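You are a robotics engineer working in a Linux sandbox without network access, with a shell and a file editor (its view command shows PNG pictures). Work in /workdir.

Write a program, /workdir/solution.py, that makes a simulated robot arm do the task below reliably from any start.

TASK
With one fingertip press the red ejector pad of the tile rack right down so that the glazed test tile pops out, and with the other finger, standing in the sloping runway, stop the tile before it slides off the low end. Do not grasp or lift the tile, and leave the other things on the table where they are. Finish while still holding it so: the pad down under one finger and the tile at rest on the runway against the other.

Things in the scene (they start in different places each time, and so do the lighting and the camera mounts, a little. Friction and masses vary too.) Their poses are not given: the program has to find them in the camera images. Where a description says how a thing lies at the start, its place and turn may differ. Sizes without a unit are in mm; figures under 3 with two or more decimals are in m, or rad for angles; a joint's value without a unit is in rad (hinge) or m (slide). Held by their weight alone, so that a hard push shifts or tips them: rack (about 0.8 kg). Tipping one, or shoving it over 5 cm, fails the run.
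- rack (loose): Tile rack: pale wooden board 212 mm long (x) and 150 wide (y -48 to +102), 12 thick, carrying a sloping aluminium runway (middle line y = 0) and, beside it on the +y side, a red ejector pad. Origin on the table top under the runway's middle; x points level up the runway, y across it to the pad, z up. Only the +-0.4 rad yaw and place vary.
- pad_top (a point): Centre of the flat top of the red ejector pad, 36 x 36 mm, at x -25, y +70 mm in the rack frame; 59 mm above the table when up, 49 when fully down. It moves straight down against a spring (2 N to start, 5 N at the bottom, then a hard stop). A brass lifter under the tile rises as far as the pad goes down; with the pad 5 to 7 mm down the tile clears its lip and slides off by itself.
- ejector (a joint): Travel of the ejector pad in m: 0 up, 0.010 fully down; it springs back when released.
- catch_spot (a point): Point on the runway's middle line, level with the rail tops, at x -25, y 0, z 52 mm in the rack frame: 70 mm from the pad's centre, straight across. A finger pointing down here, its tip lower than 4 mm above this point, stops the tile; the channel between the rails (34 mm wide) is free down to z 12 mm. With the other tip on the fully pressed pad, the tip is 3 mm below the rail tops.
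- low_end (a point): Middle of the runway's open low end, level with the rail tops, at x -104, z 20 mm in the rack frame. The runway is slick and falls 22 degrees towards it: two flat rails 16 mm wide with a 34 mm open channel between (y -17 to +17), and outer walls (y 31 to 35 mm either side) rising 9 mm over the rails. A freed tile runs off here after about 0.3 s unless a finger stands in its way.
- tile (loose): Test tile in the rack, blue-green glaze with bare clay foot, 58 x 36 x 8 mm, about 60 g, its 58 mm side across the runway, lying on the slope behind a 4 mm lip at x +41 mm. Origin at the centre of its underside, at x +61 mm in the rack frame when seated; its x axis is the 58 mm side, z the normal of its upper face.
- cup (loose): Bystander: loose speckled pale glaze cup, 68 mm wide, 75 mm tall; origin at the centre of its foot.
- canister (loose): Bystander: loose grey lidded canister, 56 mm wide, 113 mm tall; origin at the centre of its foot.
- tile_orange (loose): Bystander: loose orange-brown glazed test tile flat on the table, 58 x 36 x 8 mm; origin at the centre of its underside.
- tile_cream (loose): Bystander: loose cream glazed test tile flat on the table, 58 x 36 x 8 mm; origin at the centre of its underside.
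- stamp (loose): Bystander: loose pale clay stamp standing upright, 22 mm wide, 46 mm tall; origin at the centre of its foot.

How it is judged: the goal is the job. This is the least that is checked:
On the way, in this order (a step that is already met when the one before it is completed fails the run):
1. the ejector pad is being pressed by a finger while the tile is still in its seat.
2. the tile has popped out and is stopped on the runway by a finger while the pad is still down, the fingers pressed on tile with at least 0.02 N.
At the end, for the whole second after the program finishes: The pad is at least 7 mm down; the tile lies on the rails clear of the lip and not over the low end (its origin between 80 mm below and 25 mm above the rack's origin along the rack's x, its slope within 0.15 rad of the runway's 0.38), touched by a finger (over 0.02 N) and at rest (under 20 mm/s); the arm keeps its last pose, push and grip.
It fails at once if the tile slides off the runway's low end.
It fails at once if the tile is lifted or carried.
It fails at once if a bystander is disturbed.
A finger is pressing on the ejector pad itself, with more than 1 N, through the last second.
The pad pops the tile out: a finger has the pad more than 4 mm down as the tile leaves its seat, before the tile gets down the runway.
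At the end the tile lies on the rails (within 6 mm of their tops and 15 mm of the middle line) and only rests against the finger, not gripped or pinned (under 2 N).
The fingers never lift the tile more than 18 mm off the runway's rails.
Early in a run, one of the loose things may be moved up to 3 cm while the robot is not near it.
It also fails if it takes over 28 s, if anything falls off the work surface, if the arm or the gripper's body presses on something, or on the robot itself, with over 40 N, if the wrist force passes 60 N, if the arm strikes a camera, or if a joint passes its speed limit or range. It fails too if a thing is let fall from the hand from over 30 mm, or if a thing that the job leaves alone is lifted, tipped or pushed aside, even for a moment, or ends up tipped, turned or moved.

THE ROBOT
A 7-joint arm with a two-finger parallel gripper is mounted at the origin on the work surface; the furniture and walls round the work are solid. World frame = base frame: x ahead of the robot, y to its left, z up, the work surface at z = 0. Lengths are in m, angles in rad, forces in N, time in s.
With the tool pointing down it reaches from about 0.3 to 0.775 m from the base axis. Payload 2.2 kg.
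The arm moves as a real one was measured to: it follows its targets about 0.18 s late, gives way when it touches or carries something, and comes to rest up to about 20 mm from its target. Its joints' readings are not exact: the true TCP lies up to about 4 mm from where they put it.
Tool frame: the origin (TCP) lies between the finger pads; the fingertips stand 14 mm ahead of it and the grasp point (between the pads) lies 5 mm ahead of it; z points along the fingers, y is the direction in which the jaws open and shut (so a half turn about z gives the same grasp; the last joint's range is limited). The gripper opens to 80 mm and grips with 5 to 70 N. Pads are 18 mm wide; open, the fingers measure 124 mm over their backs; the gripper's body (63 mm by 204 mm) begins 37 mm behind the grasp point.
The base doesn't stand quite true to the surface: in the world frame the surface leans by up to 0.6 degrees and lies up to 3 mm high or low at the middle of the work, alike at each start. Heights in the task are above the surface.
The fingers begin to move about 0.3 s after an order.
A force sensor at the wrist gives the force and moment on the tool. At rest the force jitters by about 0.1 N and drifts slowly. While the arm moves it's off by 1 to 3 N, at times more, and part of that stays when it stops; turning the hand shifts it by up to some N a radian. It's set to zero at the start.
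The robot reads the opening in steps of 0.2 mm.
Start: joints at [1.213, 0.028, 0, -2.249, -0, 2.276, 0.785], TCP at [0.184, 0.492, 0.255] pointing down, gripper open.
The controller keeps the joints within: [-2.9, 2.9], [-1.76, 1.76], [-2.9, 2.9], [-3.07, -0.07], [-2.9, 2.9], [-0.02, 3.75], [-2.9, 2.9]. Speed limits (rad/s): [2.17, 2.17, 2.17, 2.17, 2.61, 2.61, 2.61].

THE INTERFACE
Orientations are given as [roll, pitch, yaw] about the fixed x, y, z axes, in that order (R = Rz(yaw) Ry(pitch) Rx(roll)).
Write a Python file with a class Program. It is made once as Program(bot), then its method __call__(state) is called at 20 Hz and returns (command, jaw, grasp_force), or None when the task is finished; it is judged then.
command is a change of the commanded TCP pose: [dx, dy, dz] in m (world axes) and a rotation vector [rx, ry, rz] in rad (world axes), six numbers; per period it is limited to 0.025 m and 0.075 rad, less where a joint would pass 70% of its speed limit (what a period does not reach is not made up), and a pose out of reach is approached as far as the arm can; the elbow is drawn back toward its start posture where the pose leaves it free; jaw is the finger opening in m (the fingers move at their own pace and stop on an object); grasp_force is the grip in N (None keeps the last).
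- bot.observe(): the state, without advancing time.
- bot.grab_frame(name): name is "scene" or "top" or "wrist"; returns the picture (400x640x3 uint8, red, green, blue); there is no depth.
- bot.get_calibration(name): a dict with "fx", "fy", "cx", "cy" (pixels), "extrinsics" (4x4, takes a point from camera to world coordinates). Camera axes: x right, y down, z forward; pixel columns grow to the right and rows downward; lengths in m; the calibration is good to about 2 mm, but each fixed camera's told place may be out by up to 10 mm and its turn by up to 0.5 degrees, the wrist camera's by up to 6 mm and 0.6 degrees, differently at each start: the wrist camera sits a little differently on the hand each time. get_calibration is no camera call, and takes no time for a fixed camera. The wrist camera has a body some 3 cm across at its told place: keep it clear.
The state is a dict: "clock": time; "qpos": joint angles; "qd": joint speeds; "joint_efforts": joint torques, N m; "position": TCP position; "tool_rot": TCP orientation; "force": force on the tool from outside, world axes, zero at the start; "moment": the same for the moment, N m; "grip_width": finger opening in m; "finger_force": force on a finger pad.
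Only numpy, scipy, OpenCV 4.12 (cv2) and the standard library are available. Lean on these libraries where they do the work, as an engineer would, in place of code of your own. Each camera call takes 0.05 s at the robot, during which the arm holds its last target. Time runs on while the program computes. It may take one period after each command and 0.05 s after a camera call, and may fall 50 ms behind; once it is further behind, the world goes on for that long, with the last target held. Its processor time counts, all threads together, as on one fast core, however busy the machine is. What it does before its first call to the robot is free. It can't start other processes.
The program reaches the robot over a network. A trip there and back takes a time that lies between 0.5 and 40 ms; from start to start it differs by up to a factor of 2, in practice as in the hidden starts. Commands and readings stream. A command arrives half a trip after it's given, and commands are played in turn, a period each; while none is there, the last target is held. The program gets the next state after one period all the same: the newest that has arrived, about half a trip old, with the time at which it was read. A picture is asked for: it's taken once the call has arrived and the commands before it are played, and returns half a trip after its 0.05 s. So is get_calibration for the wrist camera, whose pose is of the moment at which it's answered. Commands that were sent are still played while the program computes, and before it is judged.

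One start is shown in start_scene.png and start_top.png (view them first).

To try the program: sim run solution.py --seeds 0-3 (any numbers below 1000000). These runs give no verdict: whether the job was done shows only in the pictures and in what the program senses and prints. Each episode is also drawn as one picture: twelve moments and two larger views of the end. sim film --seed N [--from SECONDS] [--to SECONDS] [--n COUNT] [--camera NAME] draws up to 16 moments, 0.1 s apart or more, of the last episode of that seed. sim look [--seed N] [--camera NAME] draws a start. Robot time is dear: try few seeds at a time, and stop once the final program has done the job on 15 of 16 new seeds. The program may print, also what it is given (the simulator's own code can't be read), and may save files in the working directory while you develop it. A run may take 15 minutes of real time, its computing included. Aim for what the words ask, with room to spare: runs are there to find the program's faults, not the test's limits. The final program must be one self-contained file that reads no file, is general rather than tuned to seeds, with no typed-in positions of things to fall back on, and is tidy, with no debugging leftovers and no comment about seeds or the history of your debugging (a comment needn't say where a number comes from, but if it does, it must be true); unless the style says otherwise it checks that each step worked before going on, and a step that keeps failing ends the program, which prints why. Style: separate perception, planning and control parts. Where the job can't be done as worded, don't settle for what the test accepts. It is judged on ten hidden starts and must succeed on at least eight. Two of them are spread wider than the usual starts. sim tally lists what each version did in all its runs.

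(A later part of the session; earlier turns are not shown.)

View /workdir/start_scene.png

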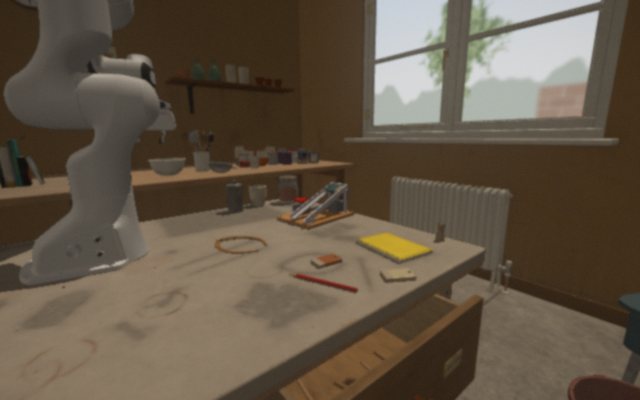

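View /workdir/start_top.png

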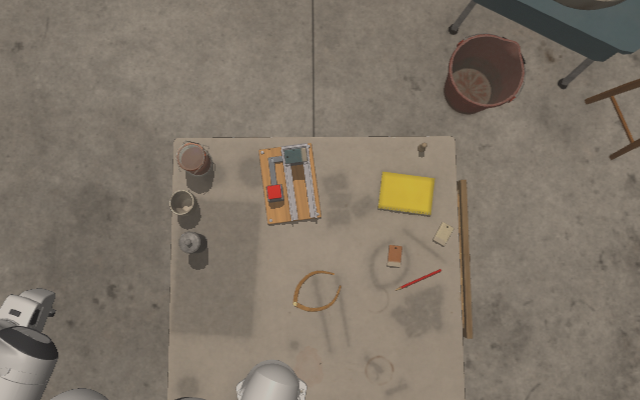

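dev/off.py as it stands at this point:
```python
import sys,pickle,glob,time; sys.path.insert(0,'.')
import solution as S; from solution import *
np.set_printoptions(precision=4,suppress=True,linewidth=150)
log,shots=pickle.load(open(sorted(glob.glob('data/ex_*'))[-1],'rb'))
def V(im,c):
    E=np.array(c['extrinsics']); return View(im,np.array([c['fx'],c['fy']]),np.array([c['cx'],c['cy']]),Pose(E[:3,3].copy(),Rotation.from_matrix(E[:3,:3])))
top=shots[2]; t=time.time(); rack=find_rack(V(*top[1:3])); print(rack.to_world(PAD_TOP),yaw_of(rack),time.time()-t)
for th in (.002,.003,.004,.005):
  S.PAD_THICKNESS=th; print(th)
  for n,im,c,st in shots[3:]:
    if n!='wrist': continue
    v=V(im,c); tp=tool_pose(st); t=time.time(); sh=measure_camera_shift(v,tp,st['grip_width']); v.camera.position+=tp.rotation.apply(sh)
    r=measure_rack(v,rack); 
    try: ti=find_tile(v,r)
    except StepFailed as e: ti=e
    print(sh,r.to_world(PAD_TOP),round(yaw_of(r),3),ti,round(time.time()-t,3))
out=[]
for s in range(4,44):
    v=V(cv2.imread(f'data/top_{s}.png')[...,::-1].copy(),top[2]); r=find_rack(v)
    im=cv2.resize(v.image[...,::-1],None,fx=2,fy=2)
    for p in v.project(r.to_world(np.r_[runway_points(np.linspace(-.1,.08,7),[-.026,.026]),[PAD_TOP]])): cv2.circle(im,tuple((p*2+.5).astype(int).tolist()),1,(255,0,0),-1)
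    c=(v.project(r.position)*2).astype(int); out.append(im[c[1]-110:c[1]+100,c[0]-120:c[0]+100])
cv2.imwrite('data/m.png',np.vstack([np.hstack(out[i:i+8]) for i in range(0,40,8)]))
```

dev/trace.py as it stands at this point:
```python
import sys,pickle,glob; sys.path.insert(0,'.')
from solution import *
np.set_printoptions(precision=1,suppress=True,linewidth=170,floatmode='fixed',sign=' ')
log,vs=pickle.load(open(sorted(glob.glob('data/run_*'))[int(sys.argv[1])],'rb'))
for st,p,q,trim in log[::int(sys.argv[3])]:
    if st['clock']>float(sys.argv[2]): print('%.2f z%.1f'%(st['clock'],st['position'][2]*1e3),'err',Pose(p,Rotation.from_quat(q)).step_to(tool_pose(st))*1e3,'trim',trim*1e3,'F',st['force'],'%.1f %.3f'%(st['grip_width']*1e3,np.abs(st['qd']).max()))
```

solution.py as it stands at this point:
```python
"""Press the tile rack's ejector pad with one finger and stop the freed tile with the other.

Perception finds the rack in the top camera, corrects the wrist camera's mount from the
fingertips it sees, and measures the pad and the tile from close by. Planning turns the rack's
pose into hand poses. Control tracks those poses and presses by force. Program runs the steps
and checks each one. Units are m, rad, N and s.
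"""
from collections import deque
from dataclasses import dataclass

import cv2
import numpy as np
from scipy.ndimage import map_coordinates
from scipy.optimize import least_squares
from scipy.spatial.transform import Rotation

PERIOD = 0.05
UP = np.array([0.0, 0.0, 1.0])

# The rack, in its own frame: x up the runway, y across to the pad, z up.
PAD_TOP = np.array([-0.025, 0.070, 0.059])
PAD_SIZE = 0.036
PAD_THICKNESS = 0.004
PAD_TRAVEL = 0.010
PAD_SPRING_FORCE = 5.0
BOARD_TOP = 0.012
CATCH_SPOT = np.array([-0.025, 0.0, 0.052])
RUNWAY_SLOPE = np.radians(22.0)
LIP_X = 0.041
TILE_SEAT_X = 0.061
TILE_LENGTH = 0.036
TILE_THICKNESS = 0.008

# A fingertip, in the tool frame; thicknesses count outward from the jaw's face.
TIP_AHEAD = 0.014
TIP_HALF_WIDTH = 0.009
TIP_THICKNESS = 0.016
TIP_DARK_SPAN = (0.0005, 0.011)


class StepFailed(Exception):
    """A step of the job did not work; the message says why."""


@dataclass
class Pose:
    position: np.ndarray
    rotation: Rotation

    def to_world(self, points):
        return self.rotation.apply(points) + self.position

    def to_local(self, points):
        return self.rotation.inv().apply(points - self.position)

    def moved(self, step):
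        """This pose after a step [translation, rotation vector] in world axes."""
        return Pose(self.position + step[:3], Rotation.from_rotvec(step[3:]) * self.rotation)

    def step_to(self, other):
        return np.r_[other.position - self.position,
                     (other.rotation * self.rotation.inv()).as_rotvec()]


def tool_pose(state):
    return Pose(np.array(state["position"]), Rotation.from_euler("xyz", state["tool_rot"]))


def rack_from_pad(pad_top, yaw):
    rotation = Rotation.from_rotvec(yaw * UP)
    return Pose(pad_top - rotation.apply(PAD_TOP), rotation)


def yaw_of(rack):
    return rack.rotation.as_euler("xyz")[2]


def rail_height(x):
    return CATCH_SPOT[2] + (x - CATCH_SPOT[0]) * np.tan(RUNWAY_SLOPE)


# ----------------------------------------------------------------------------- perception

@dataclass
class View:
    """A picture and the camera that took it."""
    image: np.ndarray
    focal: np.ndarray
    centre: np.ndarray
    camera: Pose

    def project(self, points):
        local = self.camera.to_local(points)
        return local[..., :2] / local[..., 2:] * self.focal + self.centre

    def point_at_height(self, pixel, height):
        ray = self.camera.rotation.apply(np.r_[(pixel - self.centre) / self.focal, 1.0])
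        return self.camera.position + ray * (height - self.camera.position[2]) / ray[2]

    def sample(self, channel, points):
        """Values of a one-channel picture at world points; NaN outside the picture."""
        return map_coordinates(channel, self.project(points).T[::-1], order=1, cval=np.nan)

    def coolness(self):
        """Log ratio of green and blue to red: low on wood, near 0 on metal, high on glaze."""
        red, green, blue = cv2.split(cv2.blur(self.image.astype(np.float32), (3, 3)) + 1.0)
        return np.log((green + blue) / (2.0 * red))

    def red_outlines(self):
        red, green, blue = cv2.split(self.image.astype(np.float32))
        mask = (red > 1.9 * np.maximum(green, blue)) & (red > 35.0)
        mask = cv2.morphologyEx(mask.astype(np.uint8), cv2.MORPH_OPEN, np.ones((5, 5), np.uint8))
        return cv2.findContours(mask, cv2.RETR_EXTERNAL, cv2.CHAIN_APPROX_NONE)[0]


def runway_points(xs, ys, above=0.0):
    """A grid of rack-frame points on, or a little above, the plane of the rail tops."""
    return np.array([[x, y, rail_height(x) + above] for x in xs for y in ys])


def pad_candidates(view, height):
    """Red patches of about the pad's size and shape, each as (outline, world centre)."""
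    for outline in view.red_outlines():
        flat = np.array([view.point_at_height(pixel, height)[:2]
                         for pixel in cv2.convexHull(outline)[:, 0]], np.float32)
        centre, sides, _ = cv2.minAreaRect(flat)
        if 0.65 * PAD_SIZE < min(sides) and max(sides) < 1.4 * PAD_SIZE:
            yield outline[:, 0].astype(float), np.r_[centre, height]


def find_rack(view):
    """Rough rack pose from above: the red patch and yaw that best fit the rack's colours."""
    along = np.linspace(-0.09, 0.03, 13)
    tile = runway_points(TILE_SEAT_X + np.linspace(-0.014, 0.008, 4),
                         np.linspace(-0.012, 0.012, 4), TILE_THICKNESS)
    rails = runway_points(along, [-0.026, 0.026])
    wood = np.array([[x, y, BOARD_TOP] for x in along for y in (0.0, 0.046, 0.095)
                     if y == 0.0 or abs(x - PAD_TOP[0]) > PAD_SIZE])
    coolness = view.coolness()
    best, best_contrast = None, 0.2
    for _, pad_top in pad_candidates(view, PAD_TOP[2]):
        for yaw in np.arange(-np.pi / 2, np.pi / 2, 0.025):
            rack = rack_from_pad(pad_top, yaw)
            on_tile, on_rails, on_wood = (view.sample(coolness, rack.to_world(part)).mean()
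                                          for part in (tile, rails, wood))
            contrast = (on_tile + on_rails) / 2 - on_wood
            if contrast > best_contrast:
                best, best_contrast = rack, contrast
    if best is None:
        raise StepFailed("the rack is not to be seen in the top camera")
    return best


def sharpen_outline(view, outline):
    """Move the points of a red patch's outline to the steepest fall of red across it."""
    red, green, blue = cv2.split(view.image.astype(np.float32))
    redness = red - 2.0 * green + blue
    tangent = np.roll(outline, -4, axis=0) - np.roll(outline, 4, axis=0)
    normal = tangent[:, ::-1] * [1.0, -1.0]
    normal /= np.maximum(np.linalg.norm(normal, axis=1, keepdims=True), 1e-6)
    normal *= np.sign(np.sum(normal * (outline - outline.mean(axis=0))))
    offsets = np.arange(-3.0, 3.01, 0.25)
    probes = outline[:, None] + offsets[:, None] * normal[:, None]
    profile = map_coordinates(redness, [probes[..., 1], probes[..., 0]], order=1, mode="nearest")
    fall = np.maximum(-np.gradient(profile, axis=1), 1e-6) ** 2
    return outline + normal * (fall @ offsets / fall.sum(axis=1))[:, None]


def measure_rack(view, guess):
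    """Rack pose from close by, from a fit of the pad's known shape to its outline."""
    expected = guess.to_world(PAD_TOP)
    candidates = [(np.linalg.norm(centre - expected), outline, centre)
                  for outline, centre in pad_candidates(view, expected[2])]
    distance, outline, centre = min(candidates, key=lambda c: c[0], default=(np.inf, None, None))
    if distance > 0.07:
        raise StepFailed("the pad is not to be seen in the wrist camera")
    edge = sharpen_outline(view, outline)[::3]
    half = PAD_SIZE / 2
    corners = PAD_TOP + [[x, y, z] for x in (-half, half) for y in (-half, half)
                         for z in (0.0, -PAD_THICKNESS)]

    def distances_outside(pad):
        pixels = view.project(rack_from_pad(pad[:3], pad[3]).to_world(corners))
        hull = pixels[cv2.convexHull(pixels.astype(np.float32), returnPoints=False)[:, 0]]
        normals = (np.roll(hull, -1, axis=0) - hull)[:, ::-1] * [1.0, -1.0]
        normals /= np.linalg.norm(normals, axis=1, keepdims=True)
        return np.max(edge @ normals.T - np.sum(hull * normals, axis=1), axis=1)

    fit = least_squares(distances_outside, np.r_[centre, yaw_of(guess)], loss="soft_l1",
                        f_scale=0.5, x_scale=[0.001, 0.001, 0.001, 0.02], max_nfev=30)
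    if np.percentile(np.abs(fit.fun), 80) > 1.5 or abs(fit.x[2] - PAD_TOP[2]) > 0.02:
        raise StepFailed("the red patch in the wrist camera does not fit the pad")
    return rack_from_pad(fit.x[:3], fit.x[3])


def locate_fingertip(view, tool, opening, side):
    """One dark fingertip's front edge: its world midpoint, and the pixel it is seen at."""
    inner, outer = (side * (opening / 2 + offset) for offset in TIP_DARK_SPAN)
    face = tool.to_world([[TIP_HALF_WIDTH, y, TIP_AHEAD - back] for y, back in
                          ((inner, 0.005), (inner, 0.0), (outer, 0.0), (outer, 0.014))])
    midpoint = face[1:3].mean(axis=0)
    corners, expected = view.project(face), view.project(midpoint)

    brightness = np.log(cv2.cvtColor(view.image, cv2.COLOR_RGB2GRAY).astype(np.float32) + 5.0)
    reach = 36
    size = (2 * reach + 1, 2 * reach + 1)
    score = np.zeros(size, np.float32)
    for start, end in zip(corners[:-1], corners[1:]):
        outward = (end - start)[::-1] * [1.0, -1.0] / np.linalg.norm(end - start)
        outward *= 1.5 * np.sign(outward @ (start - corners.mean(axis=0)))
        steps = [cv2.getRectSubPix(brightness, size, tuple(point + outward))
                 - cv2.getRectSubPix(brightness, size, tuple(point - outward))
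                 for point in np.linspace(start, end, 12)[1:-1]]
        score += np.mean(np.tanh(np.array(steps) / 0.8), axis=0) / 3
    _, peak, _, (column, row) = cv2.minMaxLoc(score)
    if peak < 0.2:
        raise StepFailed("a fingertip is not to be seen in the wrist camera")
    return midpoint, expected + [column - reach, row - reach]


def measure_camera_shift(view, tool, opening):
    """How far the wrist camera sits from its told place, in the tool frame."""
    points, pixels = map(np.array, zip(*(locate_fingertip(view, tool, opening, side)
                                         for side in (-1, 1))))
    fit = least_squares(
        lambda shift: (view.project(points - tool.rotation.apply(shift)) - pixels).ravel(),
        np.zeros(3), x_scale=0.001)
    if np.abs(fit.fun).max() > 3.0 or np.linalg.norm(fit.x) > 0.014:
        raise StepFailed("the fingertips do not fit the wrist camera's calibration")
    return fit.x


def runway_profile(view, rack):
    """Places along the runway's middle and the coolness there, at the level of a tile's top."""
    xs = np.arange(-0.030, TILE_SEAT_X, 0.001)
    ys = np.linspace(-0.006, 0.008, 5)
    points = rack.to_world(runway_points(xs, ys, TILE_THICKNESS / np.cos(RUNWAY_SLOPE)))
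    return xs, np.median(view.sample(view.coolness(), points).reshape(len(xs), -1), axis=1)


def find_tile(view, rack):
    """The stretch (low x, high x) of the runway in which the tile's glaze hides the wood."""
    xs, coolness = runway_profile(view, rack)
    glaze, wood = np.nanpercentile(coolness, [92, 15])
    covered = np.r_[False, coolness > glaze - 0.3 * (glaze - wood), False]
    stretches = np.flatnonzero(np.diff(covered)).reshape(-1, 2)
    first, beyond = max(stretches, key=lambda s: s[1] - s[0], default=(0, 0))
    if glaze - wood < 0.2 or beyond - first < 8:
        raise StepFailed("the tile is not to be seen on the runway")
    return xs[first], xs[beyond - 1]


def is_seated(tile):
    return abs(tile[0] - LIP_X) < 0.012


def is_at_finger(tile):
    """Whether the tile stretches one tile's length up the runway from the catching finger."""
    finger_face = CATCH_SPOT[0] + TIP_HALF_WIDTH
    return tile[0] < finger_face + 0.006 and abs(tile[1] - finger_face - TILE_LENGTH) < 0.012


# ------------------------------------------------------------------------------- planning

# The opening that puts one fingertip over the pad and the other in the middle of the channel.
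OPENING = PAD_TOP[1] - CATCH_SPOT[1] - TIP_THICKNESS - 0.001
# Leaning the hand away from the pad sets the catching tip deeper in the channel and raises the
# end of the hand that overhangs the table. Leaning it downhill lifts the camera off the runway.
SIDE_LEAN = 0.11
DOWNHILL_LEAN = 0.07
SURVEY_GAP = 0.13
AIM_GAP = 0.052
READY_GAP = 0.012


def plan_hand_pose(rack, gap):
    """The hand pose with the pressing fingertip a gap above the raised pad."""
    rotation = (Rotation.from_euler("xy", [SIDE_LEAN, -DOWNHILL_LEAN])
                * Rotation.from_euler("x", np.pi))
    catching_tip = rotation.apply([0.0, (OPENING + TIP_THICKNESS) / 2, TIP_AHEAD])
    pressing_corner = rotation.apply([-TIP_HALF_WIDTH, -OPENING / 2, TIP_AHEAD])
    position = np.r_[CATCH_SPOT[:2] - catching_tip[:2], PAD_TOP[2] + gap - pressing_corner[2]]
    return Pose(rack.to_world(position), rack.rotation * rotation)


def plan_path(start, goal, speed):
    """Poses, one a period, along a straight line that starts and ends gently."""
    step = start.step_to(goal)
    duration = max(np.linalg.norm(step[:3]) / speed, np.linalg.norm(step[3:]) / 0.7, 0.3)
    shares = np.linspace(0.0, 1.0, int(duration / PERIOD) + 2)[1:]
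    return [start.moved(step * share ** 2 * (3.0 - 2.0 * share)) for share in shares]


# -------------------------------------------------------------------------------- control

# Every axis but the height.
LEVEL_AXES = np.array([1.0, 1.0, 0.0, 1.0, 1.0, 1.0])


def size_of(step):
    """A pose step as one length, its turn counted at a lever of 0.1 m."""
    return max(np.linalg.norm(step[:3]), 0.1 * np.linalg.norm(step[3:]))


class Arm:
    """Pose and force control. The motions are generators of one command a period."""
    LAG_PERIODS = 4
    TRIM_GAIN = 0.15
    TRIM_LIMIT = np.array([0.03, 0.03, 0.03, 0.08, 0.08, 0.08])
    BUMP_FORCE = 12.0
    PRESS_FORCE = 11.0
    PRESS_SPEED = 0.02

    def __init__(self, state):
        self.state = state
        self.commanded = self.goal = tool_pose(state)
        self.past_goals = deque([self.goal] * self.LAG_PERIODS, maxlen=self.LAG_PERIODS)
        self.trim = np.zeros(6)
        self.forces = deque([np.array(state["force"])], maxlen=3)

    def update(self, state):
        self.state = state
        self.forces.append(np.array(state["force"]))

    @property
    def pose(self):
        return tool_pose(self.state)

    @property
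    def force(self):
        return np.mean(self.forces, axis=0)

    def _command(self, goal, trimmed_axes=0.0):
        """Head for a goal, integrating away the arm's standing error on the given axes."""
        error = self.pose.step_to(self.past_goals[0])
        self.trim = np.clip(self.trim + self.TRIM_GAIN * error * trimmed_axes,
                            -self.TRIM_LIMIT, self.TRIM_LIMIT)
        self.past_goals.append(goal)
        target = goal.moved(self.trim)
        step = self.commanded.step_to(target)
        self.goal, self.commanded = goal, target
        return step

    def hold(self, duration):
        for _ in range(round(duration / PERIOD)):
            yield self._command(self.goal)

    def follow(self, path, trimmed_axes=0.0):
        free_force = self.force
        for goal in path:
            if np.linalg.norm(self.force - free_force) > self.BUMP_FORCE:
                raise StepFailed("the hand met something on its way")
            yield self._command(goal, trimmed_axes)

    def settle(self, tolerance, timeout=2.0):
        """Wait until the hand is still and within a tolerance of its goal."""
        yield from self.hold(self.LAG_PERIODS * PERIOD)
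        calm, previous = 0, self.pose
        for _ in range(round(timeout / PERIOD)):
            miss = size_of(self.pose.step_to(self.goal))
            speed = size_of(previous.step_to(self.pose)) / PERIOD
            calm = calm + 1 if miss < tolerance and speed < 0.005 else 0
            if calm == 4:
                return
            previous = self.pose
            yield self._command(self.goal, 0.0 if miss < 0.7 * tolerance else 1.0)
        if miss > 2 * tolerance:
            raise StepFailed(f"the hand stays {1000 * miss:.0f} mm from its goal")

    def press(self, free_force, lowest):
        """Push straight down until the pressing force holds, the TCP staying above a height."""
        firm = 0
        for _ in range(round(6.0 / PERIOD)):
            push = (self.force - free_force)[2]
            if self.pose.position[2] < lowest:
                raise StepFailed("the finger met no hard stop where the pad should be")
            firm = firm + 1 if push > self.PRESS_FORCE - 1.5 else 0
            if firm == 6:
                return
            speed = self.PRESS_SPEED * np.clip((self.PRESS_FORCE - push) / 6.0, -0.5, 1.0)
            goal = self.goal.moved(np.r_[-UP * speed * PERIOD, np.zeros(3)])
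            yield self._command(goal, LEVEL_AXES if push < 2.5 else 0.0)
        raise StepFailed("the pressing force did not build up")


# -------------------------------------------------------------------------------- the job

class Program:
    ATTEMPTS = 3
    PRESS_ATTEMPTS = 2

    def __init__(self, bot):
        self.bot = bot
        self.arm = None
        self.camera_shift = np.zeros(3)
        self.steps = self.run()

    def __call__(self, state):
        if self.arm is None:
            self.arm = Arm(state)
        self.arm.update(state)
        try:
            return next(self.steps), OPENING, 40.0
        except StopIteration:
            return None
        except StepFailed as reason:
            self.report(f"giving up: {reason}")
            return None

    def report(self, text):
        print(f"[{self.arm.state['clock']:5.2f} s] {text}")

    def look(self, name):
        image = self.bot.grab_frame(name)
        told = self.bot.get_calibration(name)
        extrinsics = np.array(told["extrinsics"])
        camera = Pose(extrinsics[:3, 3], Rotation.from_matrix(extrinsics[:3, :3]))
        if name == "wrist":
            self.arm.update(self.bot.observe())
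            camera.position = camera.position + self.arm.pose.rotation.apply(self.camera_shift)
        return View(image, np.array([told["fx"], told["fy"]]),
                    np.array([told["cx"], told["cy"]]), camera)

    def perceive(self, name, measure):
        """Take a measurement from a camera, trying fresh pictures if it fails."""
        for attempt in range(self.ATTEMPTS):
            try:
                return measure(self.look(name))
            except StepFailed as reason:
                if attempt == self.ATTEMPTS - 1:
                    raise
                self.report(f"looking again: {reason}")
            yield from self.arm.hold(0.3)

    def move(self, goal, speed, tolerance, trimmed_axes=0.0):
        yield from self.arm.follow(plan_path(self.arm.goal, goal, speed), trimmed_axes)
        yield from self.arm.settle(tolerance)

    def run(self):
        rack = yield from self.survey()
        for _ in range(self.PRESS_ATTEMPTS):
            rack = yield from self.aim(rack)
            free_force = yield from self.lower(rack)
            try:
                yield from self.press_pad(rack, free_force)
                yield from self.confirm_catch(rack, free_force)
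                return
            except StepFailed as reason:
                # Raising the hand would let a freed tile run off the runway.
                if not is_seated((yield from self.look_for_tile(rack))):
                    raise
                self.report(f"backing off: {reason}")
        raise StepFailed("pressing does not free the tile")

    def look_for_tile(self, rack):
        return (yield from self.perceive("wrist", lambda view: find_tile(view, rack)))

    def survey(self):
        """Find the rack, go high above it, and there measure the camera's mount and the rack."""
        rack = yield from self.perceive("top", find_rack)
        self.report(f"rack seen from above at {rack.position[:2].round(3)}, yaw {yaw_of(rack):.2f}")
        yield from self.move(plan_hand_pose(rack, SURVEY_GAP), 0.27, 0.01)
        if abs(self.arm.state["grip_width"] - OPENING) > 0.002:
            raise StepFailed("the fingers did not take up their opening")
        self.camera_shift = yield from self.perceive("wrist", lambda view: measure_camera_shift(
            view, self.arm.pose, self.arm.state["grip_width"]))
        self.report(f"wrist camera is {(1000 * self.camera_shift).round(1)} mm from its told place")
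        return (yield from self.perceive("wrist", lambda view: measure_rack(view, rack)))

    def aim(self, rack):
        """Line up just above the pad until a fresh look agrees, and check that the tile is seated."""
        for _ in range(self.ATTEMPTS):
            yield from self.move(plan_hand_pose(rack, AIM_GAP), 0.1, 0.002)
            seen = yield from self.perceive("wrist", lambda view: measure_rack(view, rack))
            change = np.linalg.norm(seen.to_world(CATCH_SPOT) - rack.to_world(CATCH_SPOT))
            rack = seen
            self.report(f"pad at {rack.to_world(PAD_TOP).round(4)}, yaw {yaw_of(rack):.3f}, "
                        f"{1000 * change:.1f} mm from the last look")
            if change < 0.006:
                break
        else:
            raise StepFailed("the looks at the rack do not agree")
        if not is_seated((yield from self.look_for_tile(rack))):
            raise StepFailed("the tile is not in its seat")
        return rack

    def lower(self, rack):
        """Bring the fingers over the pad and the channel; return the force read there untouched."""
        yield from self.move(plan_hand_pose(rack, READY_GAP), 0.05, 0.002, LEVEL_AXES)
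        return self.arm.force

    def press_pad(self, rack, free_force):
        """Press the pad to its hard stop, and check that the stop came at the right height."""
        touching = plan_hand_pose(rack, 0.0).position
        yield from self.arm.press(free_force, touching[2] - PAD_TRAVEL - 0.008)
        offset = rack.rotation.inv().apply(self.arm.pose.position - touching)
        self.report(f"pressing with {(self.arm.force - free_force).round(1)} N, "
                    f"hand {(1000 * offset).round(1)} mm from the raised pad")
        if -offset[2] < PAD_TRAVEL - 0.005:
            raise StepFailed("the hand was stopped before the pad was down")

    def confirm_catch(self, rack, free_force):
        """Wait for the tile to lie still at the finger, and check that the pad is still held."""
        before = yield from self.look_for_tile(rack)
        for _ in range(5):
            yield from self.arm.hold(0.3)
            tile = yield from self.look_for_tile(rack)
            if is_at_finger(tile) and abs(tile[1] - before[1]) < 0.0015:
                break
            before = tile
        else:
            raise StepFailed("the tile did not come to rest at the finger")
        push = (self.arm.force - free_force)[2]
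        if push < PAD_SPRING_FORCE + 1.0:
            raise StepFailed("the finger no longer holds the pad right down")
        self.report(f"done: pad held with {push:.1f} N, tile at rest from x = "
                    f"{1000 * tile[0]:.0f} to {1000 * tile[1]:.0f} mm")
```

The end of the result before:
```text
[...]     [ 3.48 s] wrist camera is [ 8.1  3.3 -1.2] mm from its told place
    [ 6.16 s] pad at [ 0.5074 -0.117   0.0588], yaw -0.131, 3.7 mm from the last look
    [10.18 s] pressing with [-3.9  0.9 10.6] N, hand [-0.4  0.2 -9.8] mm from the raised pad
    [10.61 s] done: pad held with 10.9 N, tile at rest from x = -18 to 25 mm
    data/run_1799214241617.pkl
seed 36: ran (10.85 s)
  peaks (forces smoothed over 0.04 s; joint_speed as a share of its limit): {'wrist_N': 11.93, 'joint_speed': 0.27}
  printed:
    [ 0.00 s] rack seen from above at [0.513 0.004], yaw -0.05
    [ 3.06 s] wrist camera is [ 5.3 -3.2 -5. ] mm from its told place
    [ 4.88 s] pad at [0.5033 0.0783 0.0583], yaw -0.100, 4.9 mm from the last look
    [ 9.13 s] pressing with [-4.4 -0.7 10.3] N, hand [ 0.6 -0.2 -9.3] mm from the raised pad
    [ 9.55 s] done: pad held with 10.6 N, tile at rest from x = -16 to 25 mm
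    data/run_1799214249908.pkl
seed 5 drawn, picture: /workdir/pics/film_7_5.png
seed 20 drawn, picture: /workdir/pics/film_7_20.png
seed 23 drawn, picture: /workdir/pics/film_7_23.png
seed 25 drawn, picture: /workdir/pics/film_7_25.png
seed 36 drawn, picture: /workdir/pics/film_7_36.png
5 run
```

```bash
cd /workdir; cat > dev/ends.py <<'E'
import sys,cv2,numpy as np
I=[cv2.resize(cv2.imread(f)[675:],None,fx=.55,fy=.55,interpolation=cv2.INTER_AREA) for f in sys.argv[1:]]
for f,i in zip(sys.argv[1:],I): cv2.putText(i,f.split('_')[-1][:-4],(340,40),0,.8,(0,255,255),2)
while len(I)%3: I.append(I[0]*0)
cv2.imwrite('data/m.png',np.vstack([np.hstack(I[i:i+3]) for i in range(0,len(I),3)]))
E
python dev/ends.py pics/film_7_*.png
cat > dev/views.py <<'E'
import sys,pickle,glob; sys.path.insert(0,'.')
import solution as S; from solution import *
np.set_printoptions(precision=1,suppress=True,linewidth=170)
rows=[]
for f in sorted(glob.glob('data/run_*'))[-int(sys.argv[1]):]:
    log,vs=pickle.load(open(f,'rb')); row=[]
    for k,(n,im,fo,ce,p,q,st,sh) in enumerate(vs):
        if n!='wrist': continue
        tp=tool_pose(st); v=View(im,fo,ce,Pose(p-tp.rotation.apply(sh),Rotation.from_quat(q))); o=im[...,::-1].copy()
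        if k in(1,3):
            pk=[]; mm=cv2.minMaxLoc
            def spy(a): r=mm(a); pk.append(round(r[1],2)); return r
            cv2.minMaxLoc=spy
            for side in(-1,1): cv2.circle(o,tuple(np.round(locate_fingertip(v,tp,st['grip_width'],side)[1]).astype(int).tolist()),2,(0,255,0),-1)
            cv2.minMaxLoc=mm
            print(f[-10:],k,measure_camera_shift(v,tp,st['grip_width'])*1e3,pk,tp.to_local(v.camera.position)*1e3)
        if k in(1,3,len(vs)-1): row.append(cv2.resize(o,None,fx=.8,fy=.8))
    rows.append(np.hstack(row))
cv2.imwrite('data/v.png',np.vstack(rows))
E
python dev/views.py 6; sim film --seed 5 --from 9.5 --to 9.6 --n 1 --camera scene
```

View /workdir/data/m.png

View /workdir/data/v.png

```text
175725.pkl 1 [ 4.2 -1.   0.5] [0.66, 0.65] [ 83.5  -5.  -79. ]
175725.pkl 3 [ 4.2 -1.   0.5] [0.64, 0.54] [ 83.5  -5.  -79. ]
239302.pkl 1 [ 4.2 -1.   0.5] [0.67, 0.6] [ 83.5  -5.  -79. ]
239302.pkl 3 [ 3.8 -1.2  0.9] [0.64, 0.52] [ 83.5  -5.  -79. ]
240511.pkl 1 [ 5.6 -1.2  3.5] [0.76, 0.62] [ 83.5  -5.  -79. ]
240511.pkl 3 [ 5.4 -1.2  3.4] [0.65, 0.61] [ 83.5  -5.  -79. ]
241075.pkl 1 [ 0.8 -2.2 -4.8] [0.82, 0.72] [ 83.5  -5.  -79. ]
241075.pkl 3 [ 0.8 -2.2 -4.8] [0.8, 0.69] [ 83.5  -5.  -79. ]
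241617.pkl 1 [ 8.1  3.3 -1.2] [0.81, 0.76] [ 83.5  -5.  -79. ]
241617.pkl 3 [ 7.9  3.3 -1.2] [0.8, 0.74] [ 83.5  -5.  -79. ]
249908.pkl 1 [ 5.3 -3.2 -5. ] [0.72, 0.76] [ 83.5  -5.  -79. ]
249908.pkl 3 [ 4.7 -3.  -4.6] [0.78, 0.68] [ 83.5  -5.  -79. ]
picture: /workdir/pics/part_1_5.png
```

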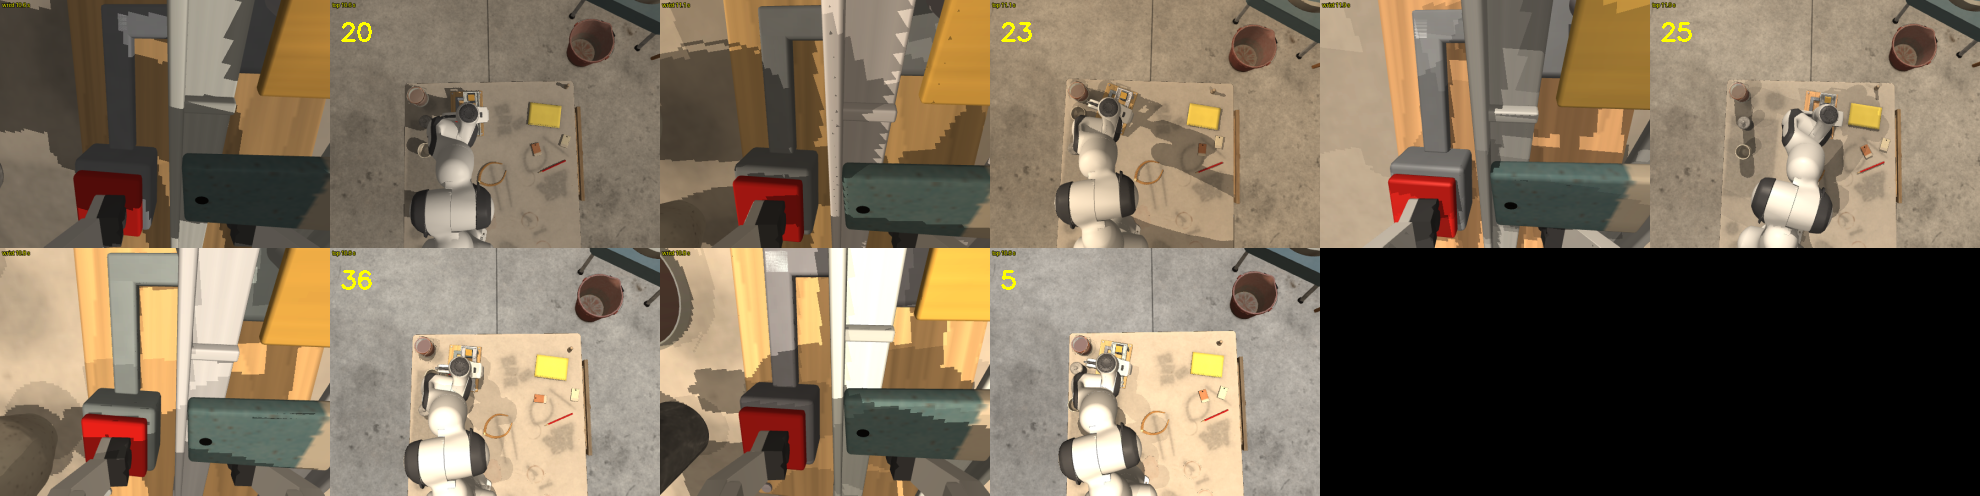

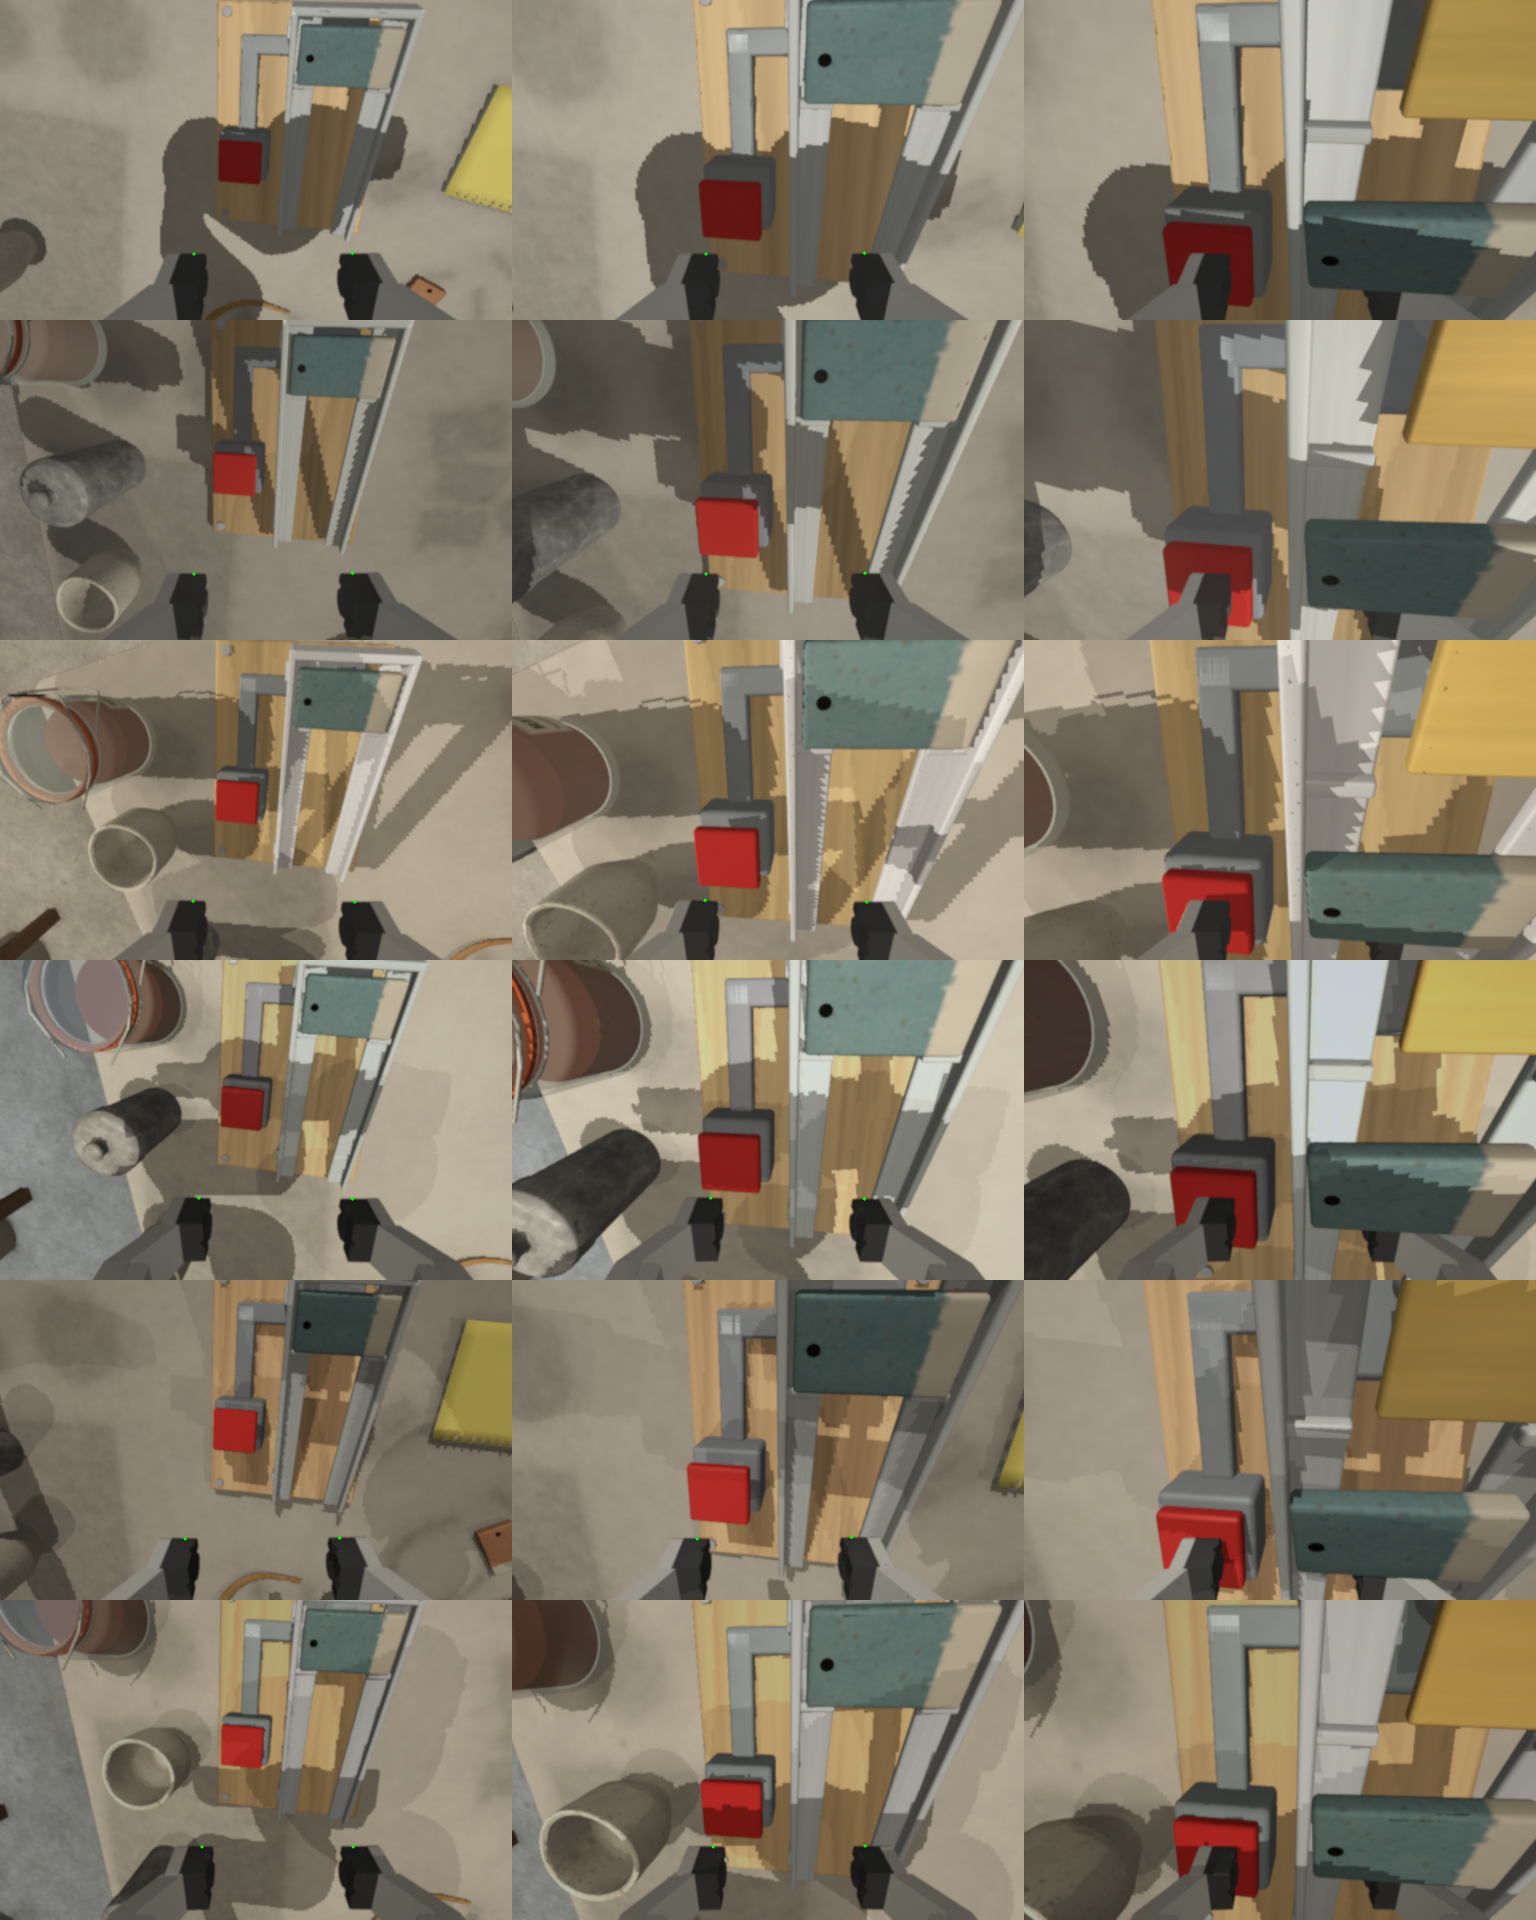

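```bash
cd /workdir; sim film --seed 5 --from 5 --to 10.8 --n 2 --camera scene; sim film --seed 5 --from 0 --to 10.8 --n 2 --camera top; python - <<'E'
import cv2,glob
for f in sorted(glob.glob('pics/part_*_5.png')): print(f,cv2.imread(f).shape)
a=cv2.imread('pics/film_7_5.png'); 
cv2.imwrite('data/m.png',cv2.resize(a[675+130:675+300,600+130:600+330],None,fx=5,fy=5,interpolation=cv2.INTER_CUBIC))
E
```

View /workdir/data/m.png

View /workdir/pics/part_2_5.png

```text
picture: /workdir/pics/part_2_5.png
picture: /workdir/pics/part_3_5.png
pics/part_1_5.png (450, 1200, 3)
pics/part_2_5.png (450, 1200, 3)
pics/part_3_5.png (450, 1200, 3)
```

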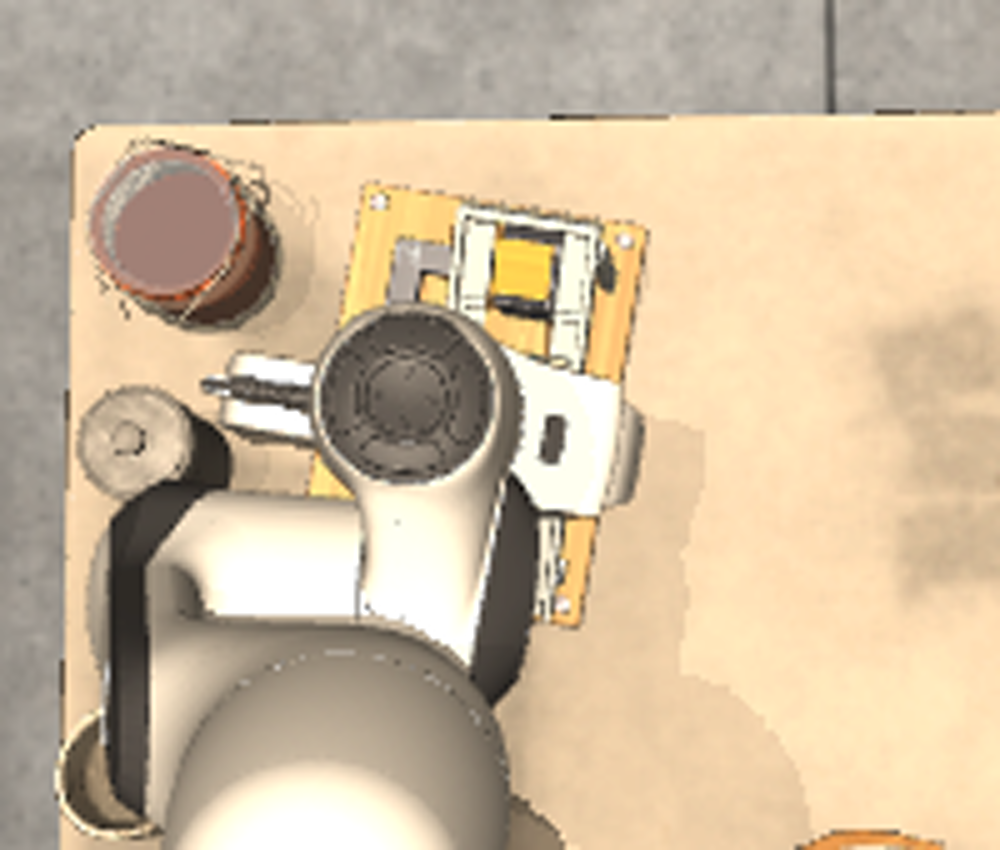

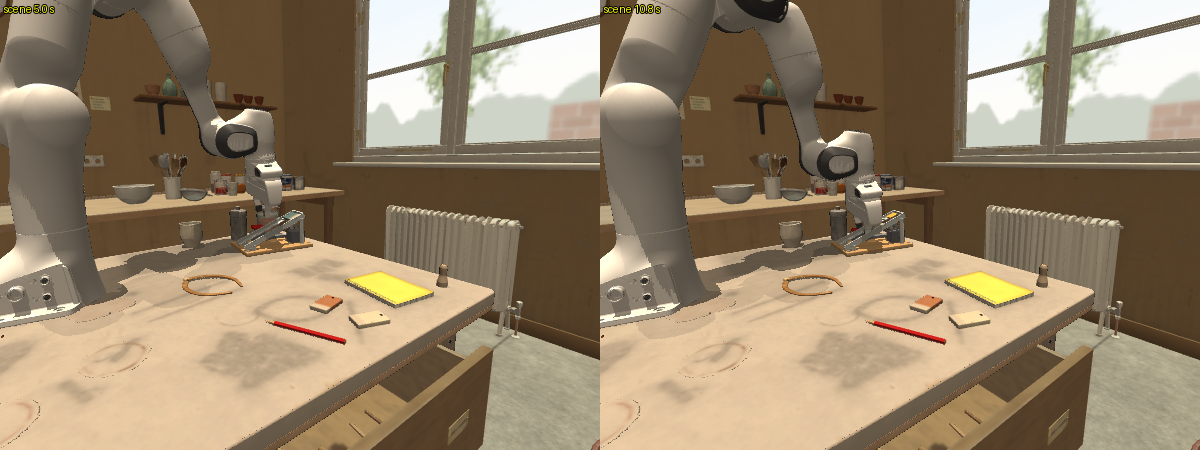

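```bash
cd /workdir; python - <<'E'
s=open('solution.py').read()
def rep(a,b):
    global s
    assert s.count(a)==1,a
    s=s.replace(a,b)
rep('''        free_force = self.force
        for goal in path:
            if np.linalg.norm(self.force - free_force) > self.BUMP_FORCE:
''','''        for goal in path:
            if np.linalg.norm(self.force) > self.BUMP_FORCE:
''')
rep('''    BUMP_FORCE = 12.0
    PRESS_FORCE = 11.0
    PRESS_SPEED = 0.02
''','''    BUMP_FORCE = 17.0
    TOUCH_FORCE = 2.5
    PRESS_FORCE = 11.0
    PRESS_SPEED = 0.02
    SIDE_FORCE = 1.0
    SIDE_YIELD = 0.004
''')
rep('''        """Push straight down until the pressing force holds, the TCP staying above a height."""
''','''        """Push straight down until the pressing force holds, the TCP staying above a height.

        Once it touches, the hand gives way to side forces so as not to shove what it presses.
        """
''')
rep('''            push = (self.force - free_force)[2]
            if self.pose''','''            load = self.force - free_force
            side, push = load[:2], load[2]
            if self.pose''')
rep('''            speed = self.PRESS_SPEED * np.clip((self.PRESS_FORCE - push) / 6.0, -0.5, 1.0)
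            goal = self.goal.moved(np.r_[-UP * speed * PERIOD, np.zeros(3)])
            yield self._command(goal, LEVEL_AXES if push < 2.5 else 0.0)
''','''            touching = push > self.TOUCH_FORCE
            velocity = np.zeros(6)
            velocity[2] = -self.PRESS_SPEED * np.clip((self.PRESS_FORCE - push) / 6.0, -0.5, 1.0)
            if touching:
                excess = side - np.clip(side, -self.SIDE_FORCE, self.SIDE_FORCE)
                velocity[:2] = self.SIDE_YIELD * excess
            yield self._command(self.goal.moved(velocity * PERIOD), 0.0 if touching else LEVEL_AXES)
''')
rep("if firm == 6:","if firm == 10:")
open('solution.py','w').write(s)
E
cat solution.py dev/hook.py > dev/rec.py; sim run dev/rec.py --seeds 23,17; python dev/trace.py -1 7 2 | cut -c1-150
cat solution.py - > dev/fault.py <<'E'

_P=Program
class Program(_P):
    n=0
    def press_pad(s,rack,f):
        s.n+=1
        if s.n==1:
            g=s.arm.press(f,0.0)
            while (s.arm.force-f)[2]<2.2: yield next(g)
            raise StepFailed("injected fault")
        yield from super().press_pad(rack,f)
E
sim run dev/fault.py --seeds 14
```

```text
seed 23: ran (11.08 s)
  peaks (forces smoothed over 0.04 s; joint_speed as a share of its limit): {'wrist_N': 11.35, 'joint_speed': 0.25}
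  printed:
    [ 0.00 s] rack seen from above at [0.539 0.009], yaw -0.30
    [ 3.23 s] wrist camera is [ 5.6 -1.2  3.5] mm from its told place
    [ 5.10 s] pad at [0.539  0.088  0.0596], yaw -0.339, 5.9 mm from the last look
    [ 9.36 s] pressing with [-4.5 -0.1 10.3] N, hand [ -0.6   0.2 -10.4] mm from the raised pad
    [ 9.78 s] done: pad held with 10.6 N, tile at rest from x = -18 to 24 mm
    data/run_1799214326055.pkl
seed 17: ran (11.6 s)
  peaks (forces smoothed over 0.04 s; joint_speed as a share of its limit): {'wrist_N': 11.75, 'joint_speed': 0.3}
  printed:
    [ 0.00 s] rack seen from above at [ 0.536 -0.182], yaw -0.07
    [ 3.46 s] wrist camera is [0.4 0.5 2. ] mm from its told place
    [ 5.88 s] pad at [ 0.5306 -0.1169  0.0577], yaw -0.138, 4.8 mm from the last look
    [ 9.88 s] pressing with [-2.6  1.1 10.7] N, hand [ 0.7  0.1 -8.7] mm from the raised pad
    [10.30 s] done: pad held with 11.6 N, tile at rest from x = -18 to 24 mm
    data/run_1799214327668.pkl
seed 17 drawn, picture: /workdir/pics/film_9_17.png
seed 23 drawn, picture: /workdir/pics/film_9_23.png
2 run
7.08 z79.9 err [ 0.6 -0.1 -1.4 -2.6  3.3  0.3] trim [  7.8  -4.1  -0.2  -3.2   0.1 -13.1] F [ 2.1 -1.0  0.0] 52.9 0.064
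7.18 z80.2 err [ 1.0 -0.4 -1.1 -1.6  2.2 -0.1] trim [  7.5  -3.9   0.2  -2.6  -0.7 -13.1] F [ 2.2 -1.2  0.4] 52.9 0.068
7.28 z80.3 err [ 1.2 -0.7 -1.0 -0.8  1.4 -0.4] trim [  7.2  -3.8   0.5  -2.3  -1.1 -13.0] F [ 2.0 -1.0  0.1] 52.9 0.062
7.38 z80.4 err [ 1.2 -0.8  0.0 -0.1  0.8 -0.5] trim [  6.8  -3.5   0.6  -2.2  -1.4 -12.9] F [ 2.2 -0.9  0.2] 52.9 0.055
7.48 z80.4 err [ 1.4 -0.7  2.1  0.4  0.3 -0.4] trim [  6.4  -3.3   0.6  -2.3  -1.5 -12.7] F [ 2.3 -1.0  0.1] 52.9 0.052
7.58 z80.5 err [ 1.6 -0.6  4.1  0.9 -0.5 -0.3] trim [  5.9  -3.1   0.6  -2.5  -1.5 -12.6] F [ 2.2 -1.0  0.1] 52.9 0.049
7.68 z80.4 err [ 1.8 -0.5  6.1  1.3 -1.6 -0.2] trim [  5.4  -3.0   0.6  -2.9  -1.1 -12.6] F [ 2.1 -1.1  0.4] 52.9 0.051
7.78 z79.6 err [ 1.9 -0.4  7.3  1.3 -2.2 -0.0] trim [  4.8  -2.8   0.6  -3.3  -0.4 -12.5] F [ 2.1 -1.0  0.7] 52.9 0.046
7.88 z77.9 err [ 1.7 -0.4  7.5  1.0 -2.0  0.0] trim [  4.3  -2.7   0.6  -3.6   0.2 -12.5] F [ 2.3 -0.7  0.5] 52.9 0.047
7.98 z75.6 err [ 1.4 -0.3  7.3  0.5 -1.3  0.0] trim [  3.9  -2.6   0.6  -3.8   0.6 -12.5] F [ 2.0 -0.8  0.7] 52.9 0.051
8.08 z73.3 err [ 1.0 -0.3  7.0  0.1 -0.4  0.0] trim [  3.5  -2.5   0.6  -3.9   0.8 -12.6] F [ 2.2 -0.8  0.7] 52.9 0.053
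8.18 z71.1 err [ 0.6 -0.2  6.8 -0.3  0.1 -0.0] trim [  3.3  -2.5   0.6  -3.8   0.8 -12.6] F [ 2.6 -1.0  2.6] 52.9 0.060
8.28 z70.3 err [ 0.8 -0.2  8.0 -0.5 -0.9 -0.0] trim [  3.2  -2.4   0.6  -3.7   0.9 -12.5] F [ 1.7 -1.0  3.0] 52.9 0.042
8.38 z70.0 err [ 0.8 -0.2  9.7  0.1 -1.3  0.3] trim [  3.2  -2.4   0.6  -3.7   0.9 -12.5] F [ 1.3 -1.0  3.8] 52.9 0.043
8.48 z69.6 err [ 0.8 -0.2 11.3  0.5 -1.6  0.5] trim [  3.2  -2.4   0.6  -3.7   0.9 -12.5] F [ 0.9 -0.7  4.1] 53.1 0.040
8.58 z68.6 err [ 0.8 -0.2 12.2  0.4 -2.2  0.5] trim [  3.2  -2.4   0.6  -3.7   0.9 -12.5] F [ 1.1 -0.9  4.3] 53.1 0.042
8.68 z67.1 err [ 0.8 -0.1 12.8 -0.1 -2.9  0.4] trim [  3.2  -2.4   0.6  -3.7   0.9 -12.5] F [ 1.1 -0.4  4.5] 53.1 0.051
8.78 z65.6 err [ 0.8 -0.1 13.3 -0.6 -3.8  0.2] trim [  3.2  -2.4   0.6  -3.7   0.9 -12.5] F [ 1.1 -0.4  4.8] 53.1 0.047
8.88 z64.2 err [ 0.8 -0.1 13.8 -1.1 -4.5  0.0] trim [  3.2  -2.4   0.6  -3.7   0.9 -12.5] F [ 1.6 -0.5  5.0] 53.1 0.046
8.98 z62.6 err [ 0.7 -0.0 14.3 -1.4 -4.9 -0.9] trim [  3.2  -2.4   0.6  -3.7   0.9 -12.5] F [ 2.0 -1.1  5.3] 53.1 0.044
9.08 z61.2 err [ 0.7  0.0 14.8 -2.1 -6.0 -1.5] trim [  3.2  -2.4   0.6  -3.7   0.9 -12.5] F [ 1.9 -0.9  5.9] 53.1 0.045
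9.18 z60.8 err [ 1.1 -0.0 15.5 -2.0 -6.8 -0.8] trim [  3.2  -2.4   0.6  -3.7   0.9 -12.5] F [-0.5 -0.2  9.6] 53.1 0.035
9.28 z60.8 err [ 1.7 -0.0 16.0 -1.5 -6.9 -0.3] trim [  3.2  -2.4   0.6  -3.7   0.9 -12.5] F [-0.3  0.0  9.3] 53.1 0.032
9.38 z60.8 err [ 2.3 -0.0 16.6 -1.0 -6.8 -0.2] trim [  3.2  -2.4   0.6  -3.7   0.9 -12.5] F [-0.4 -0.0  9.7] 53.1 0.030
9.48 z60.8 err [ 2.9 -0.0 17.0 -0.6 -6.9 -0.2] trim [  3.2  -2.4   0.6  -3.7   0.9 -12.5] F [-0.4  0.1 10.0] 53.1 0.031
9.58 z60.8 err [ 3.5 -0.0 17.3 -0.1 -7.0 -0.1] trim [  3.2  -2.4   0.6  -3.7   0.9 -12.5] F [-0.6  0.3 10.3] 53.1 0.029
9.68 z60.7 err [ 4.2 -0.1 17.6  0.3 -7.0  0.0] trim [  3.2  -2.4   0.6  -3.7   0.9 -12.5] F [-0.8  0.4 10.6] 53.1 0.029
9.78 z60.7 err [ 5.0 -0.2 17.8  0.6 -7.3  0.1] trim [  3.2  -2.4   0.6  -3.7   0.9 -12.5] F [-0.5  0.2 10.6] 53.1 0.029
9.88 z60.7 err [ 5.3 -0.2 17.8  0.5 -8.1  0.0] trim [  3.2  -2.4   0.6  -3.7   0.9 -12.5] F [-0.5  0.3 11.1] 53.1 0.029
10.04 z60.6 err [ 5.3 -0.2 17.8  0.4 -9.4  0.1] trim [  3.2  -2.4   0.6  -3.7   0.9 -12.5] F [-0.8  0.5 12.0] 53.1 0.019
10.14 z60.6 err [ 5.3 -0.2 17.8  0.4 -9.6  0.2] trim [  3.2  -2.4   0.6  -3.7   0.9 -12.5] F [-0.6  0.3 11.9] 53.1 0.018
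10.24 z60.6 err [ 5.3 -0.2 17.8  0.3 -9.7  0.1] trim [  3.2  -2.4   0.6  -3.7   0.9 -12.5] F [-0.5  0.3 11.7] 53.1 0.020
seed 14: ran (17.83 s)
  peaks (forces smoothed over 0.04 s; joint_speed as a share of its limit): {'wrist_N': 11.59, 'joint_speed': 0.26}
  printed:
    [ 0.00 s] rack seen from above at [ 0.554 -0.102], yaw 0.30
    [ 3.33 s] wrist camera is [ 7.2 -2.3 -0.2] mm from its told place
    [ 6.00 s] pad at [ 0.5158 -0.0536  0.0589], yaw 0.260, 3.3 mm from the last look
    [ 8.57 s] backing off: injected fault
    [11.44 s] pad at [ 0.5161 -0.0535  0.0589], yaw 0.259, 0.2 mm from the last look
    [16.10 s] pressing with [-3.2  0.7 10.9] N, hand [  0.    0.3 -10. ] mm from the raised pad
    [16.53 s] done: pad held with 11.0 N, tile at rest from x = -16 to 25 mm
seed 14 drawn, picture: /workdir/pics/film_10_14.png
1 run
```

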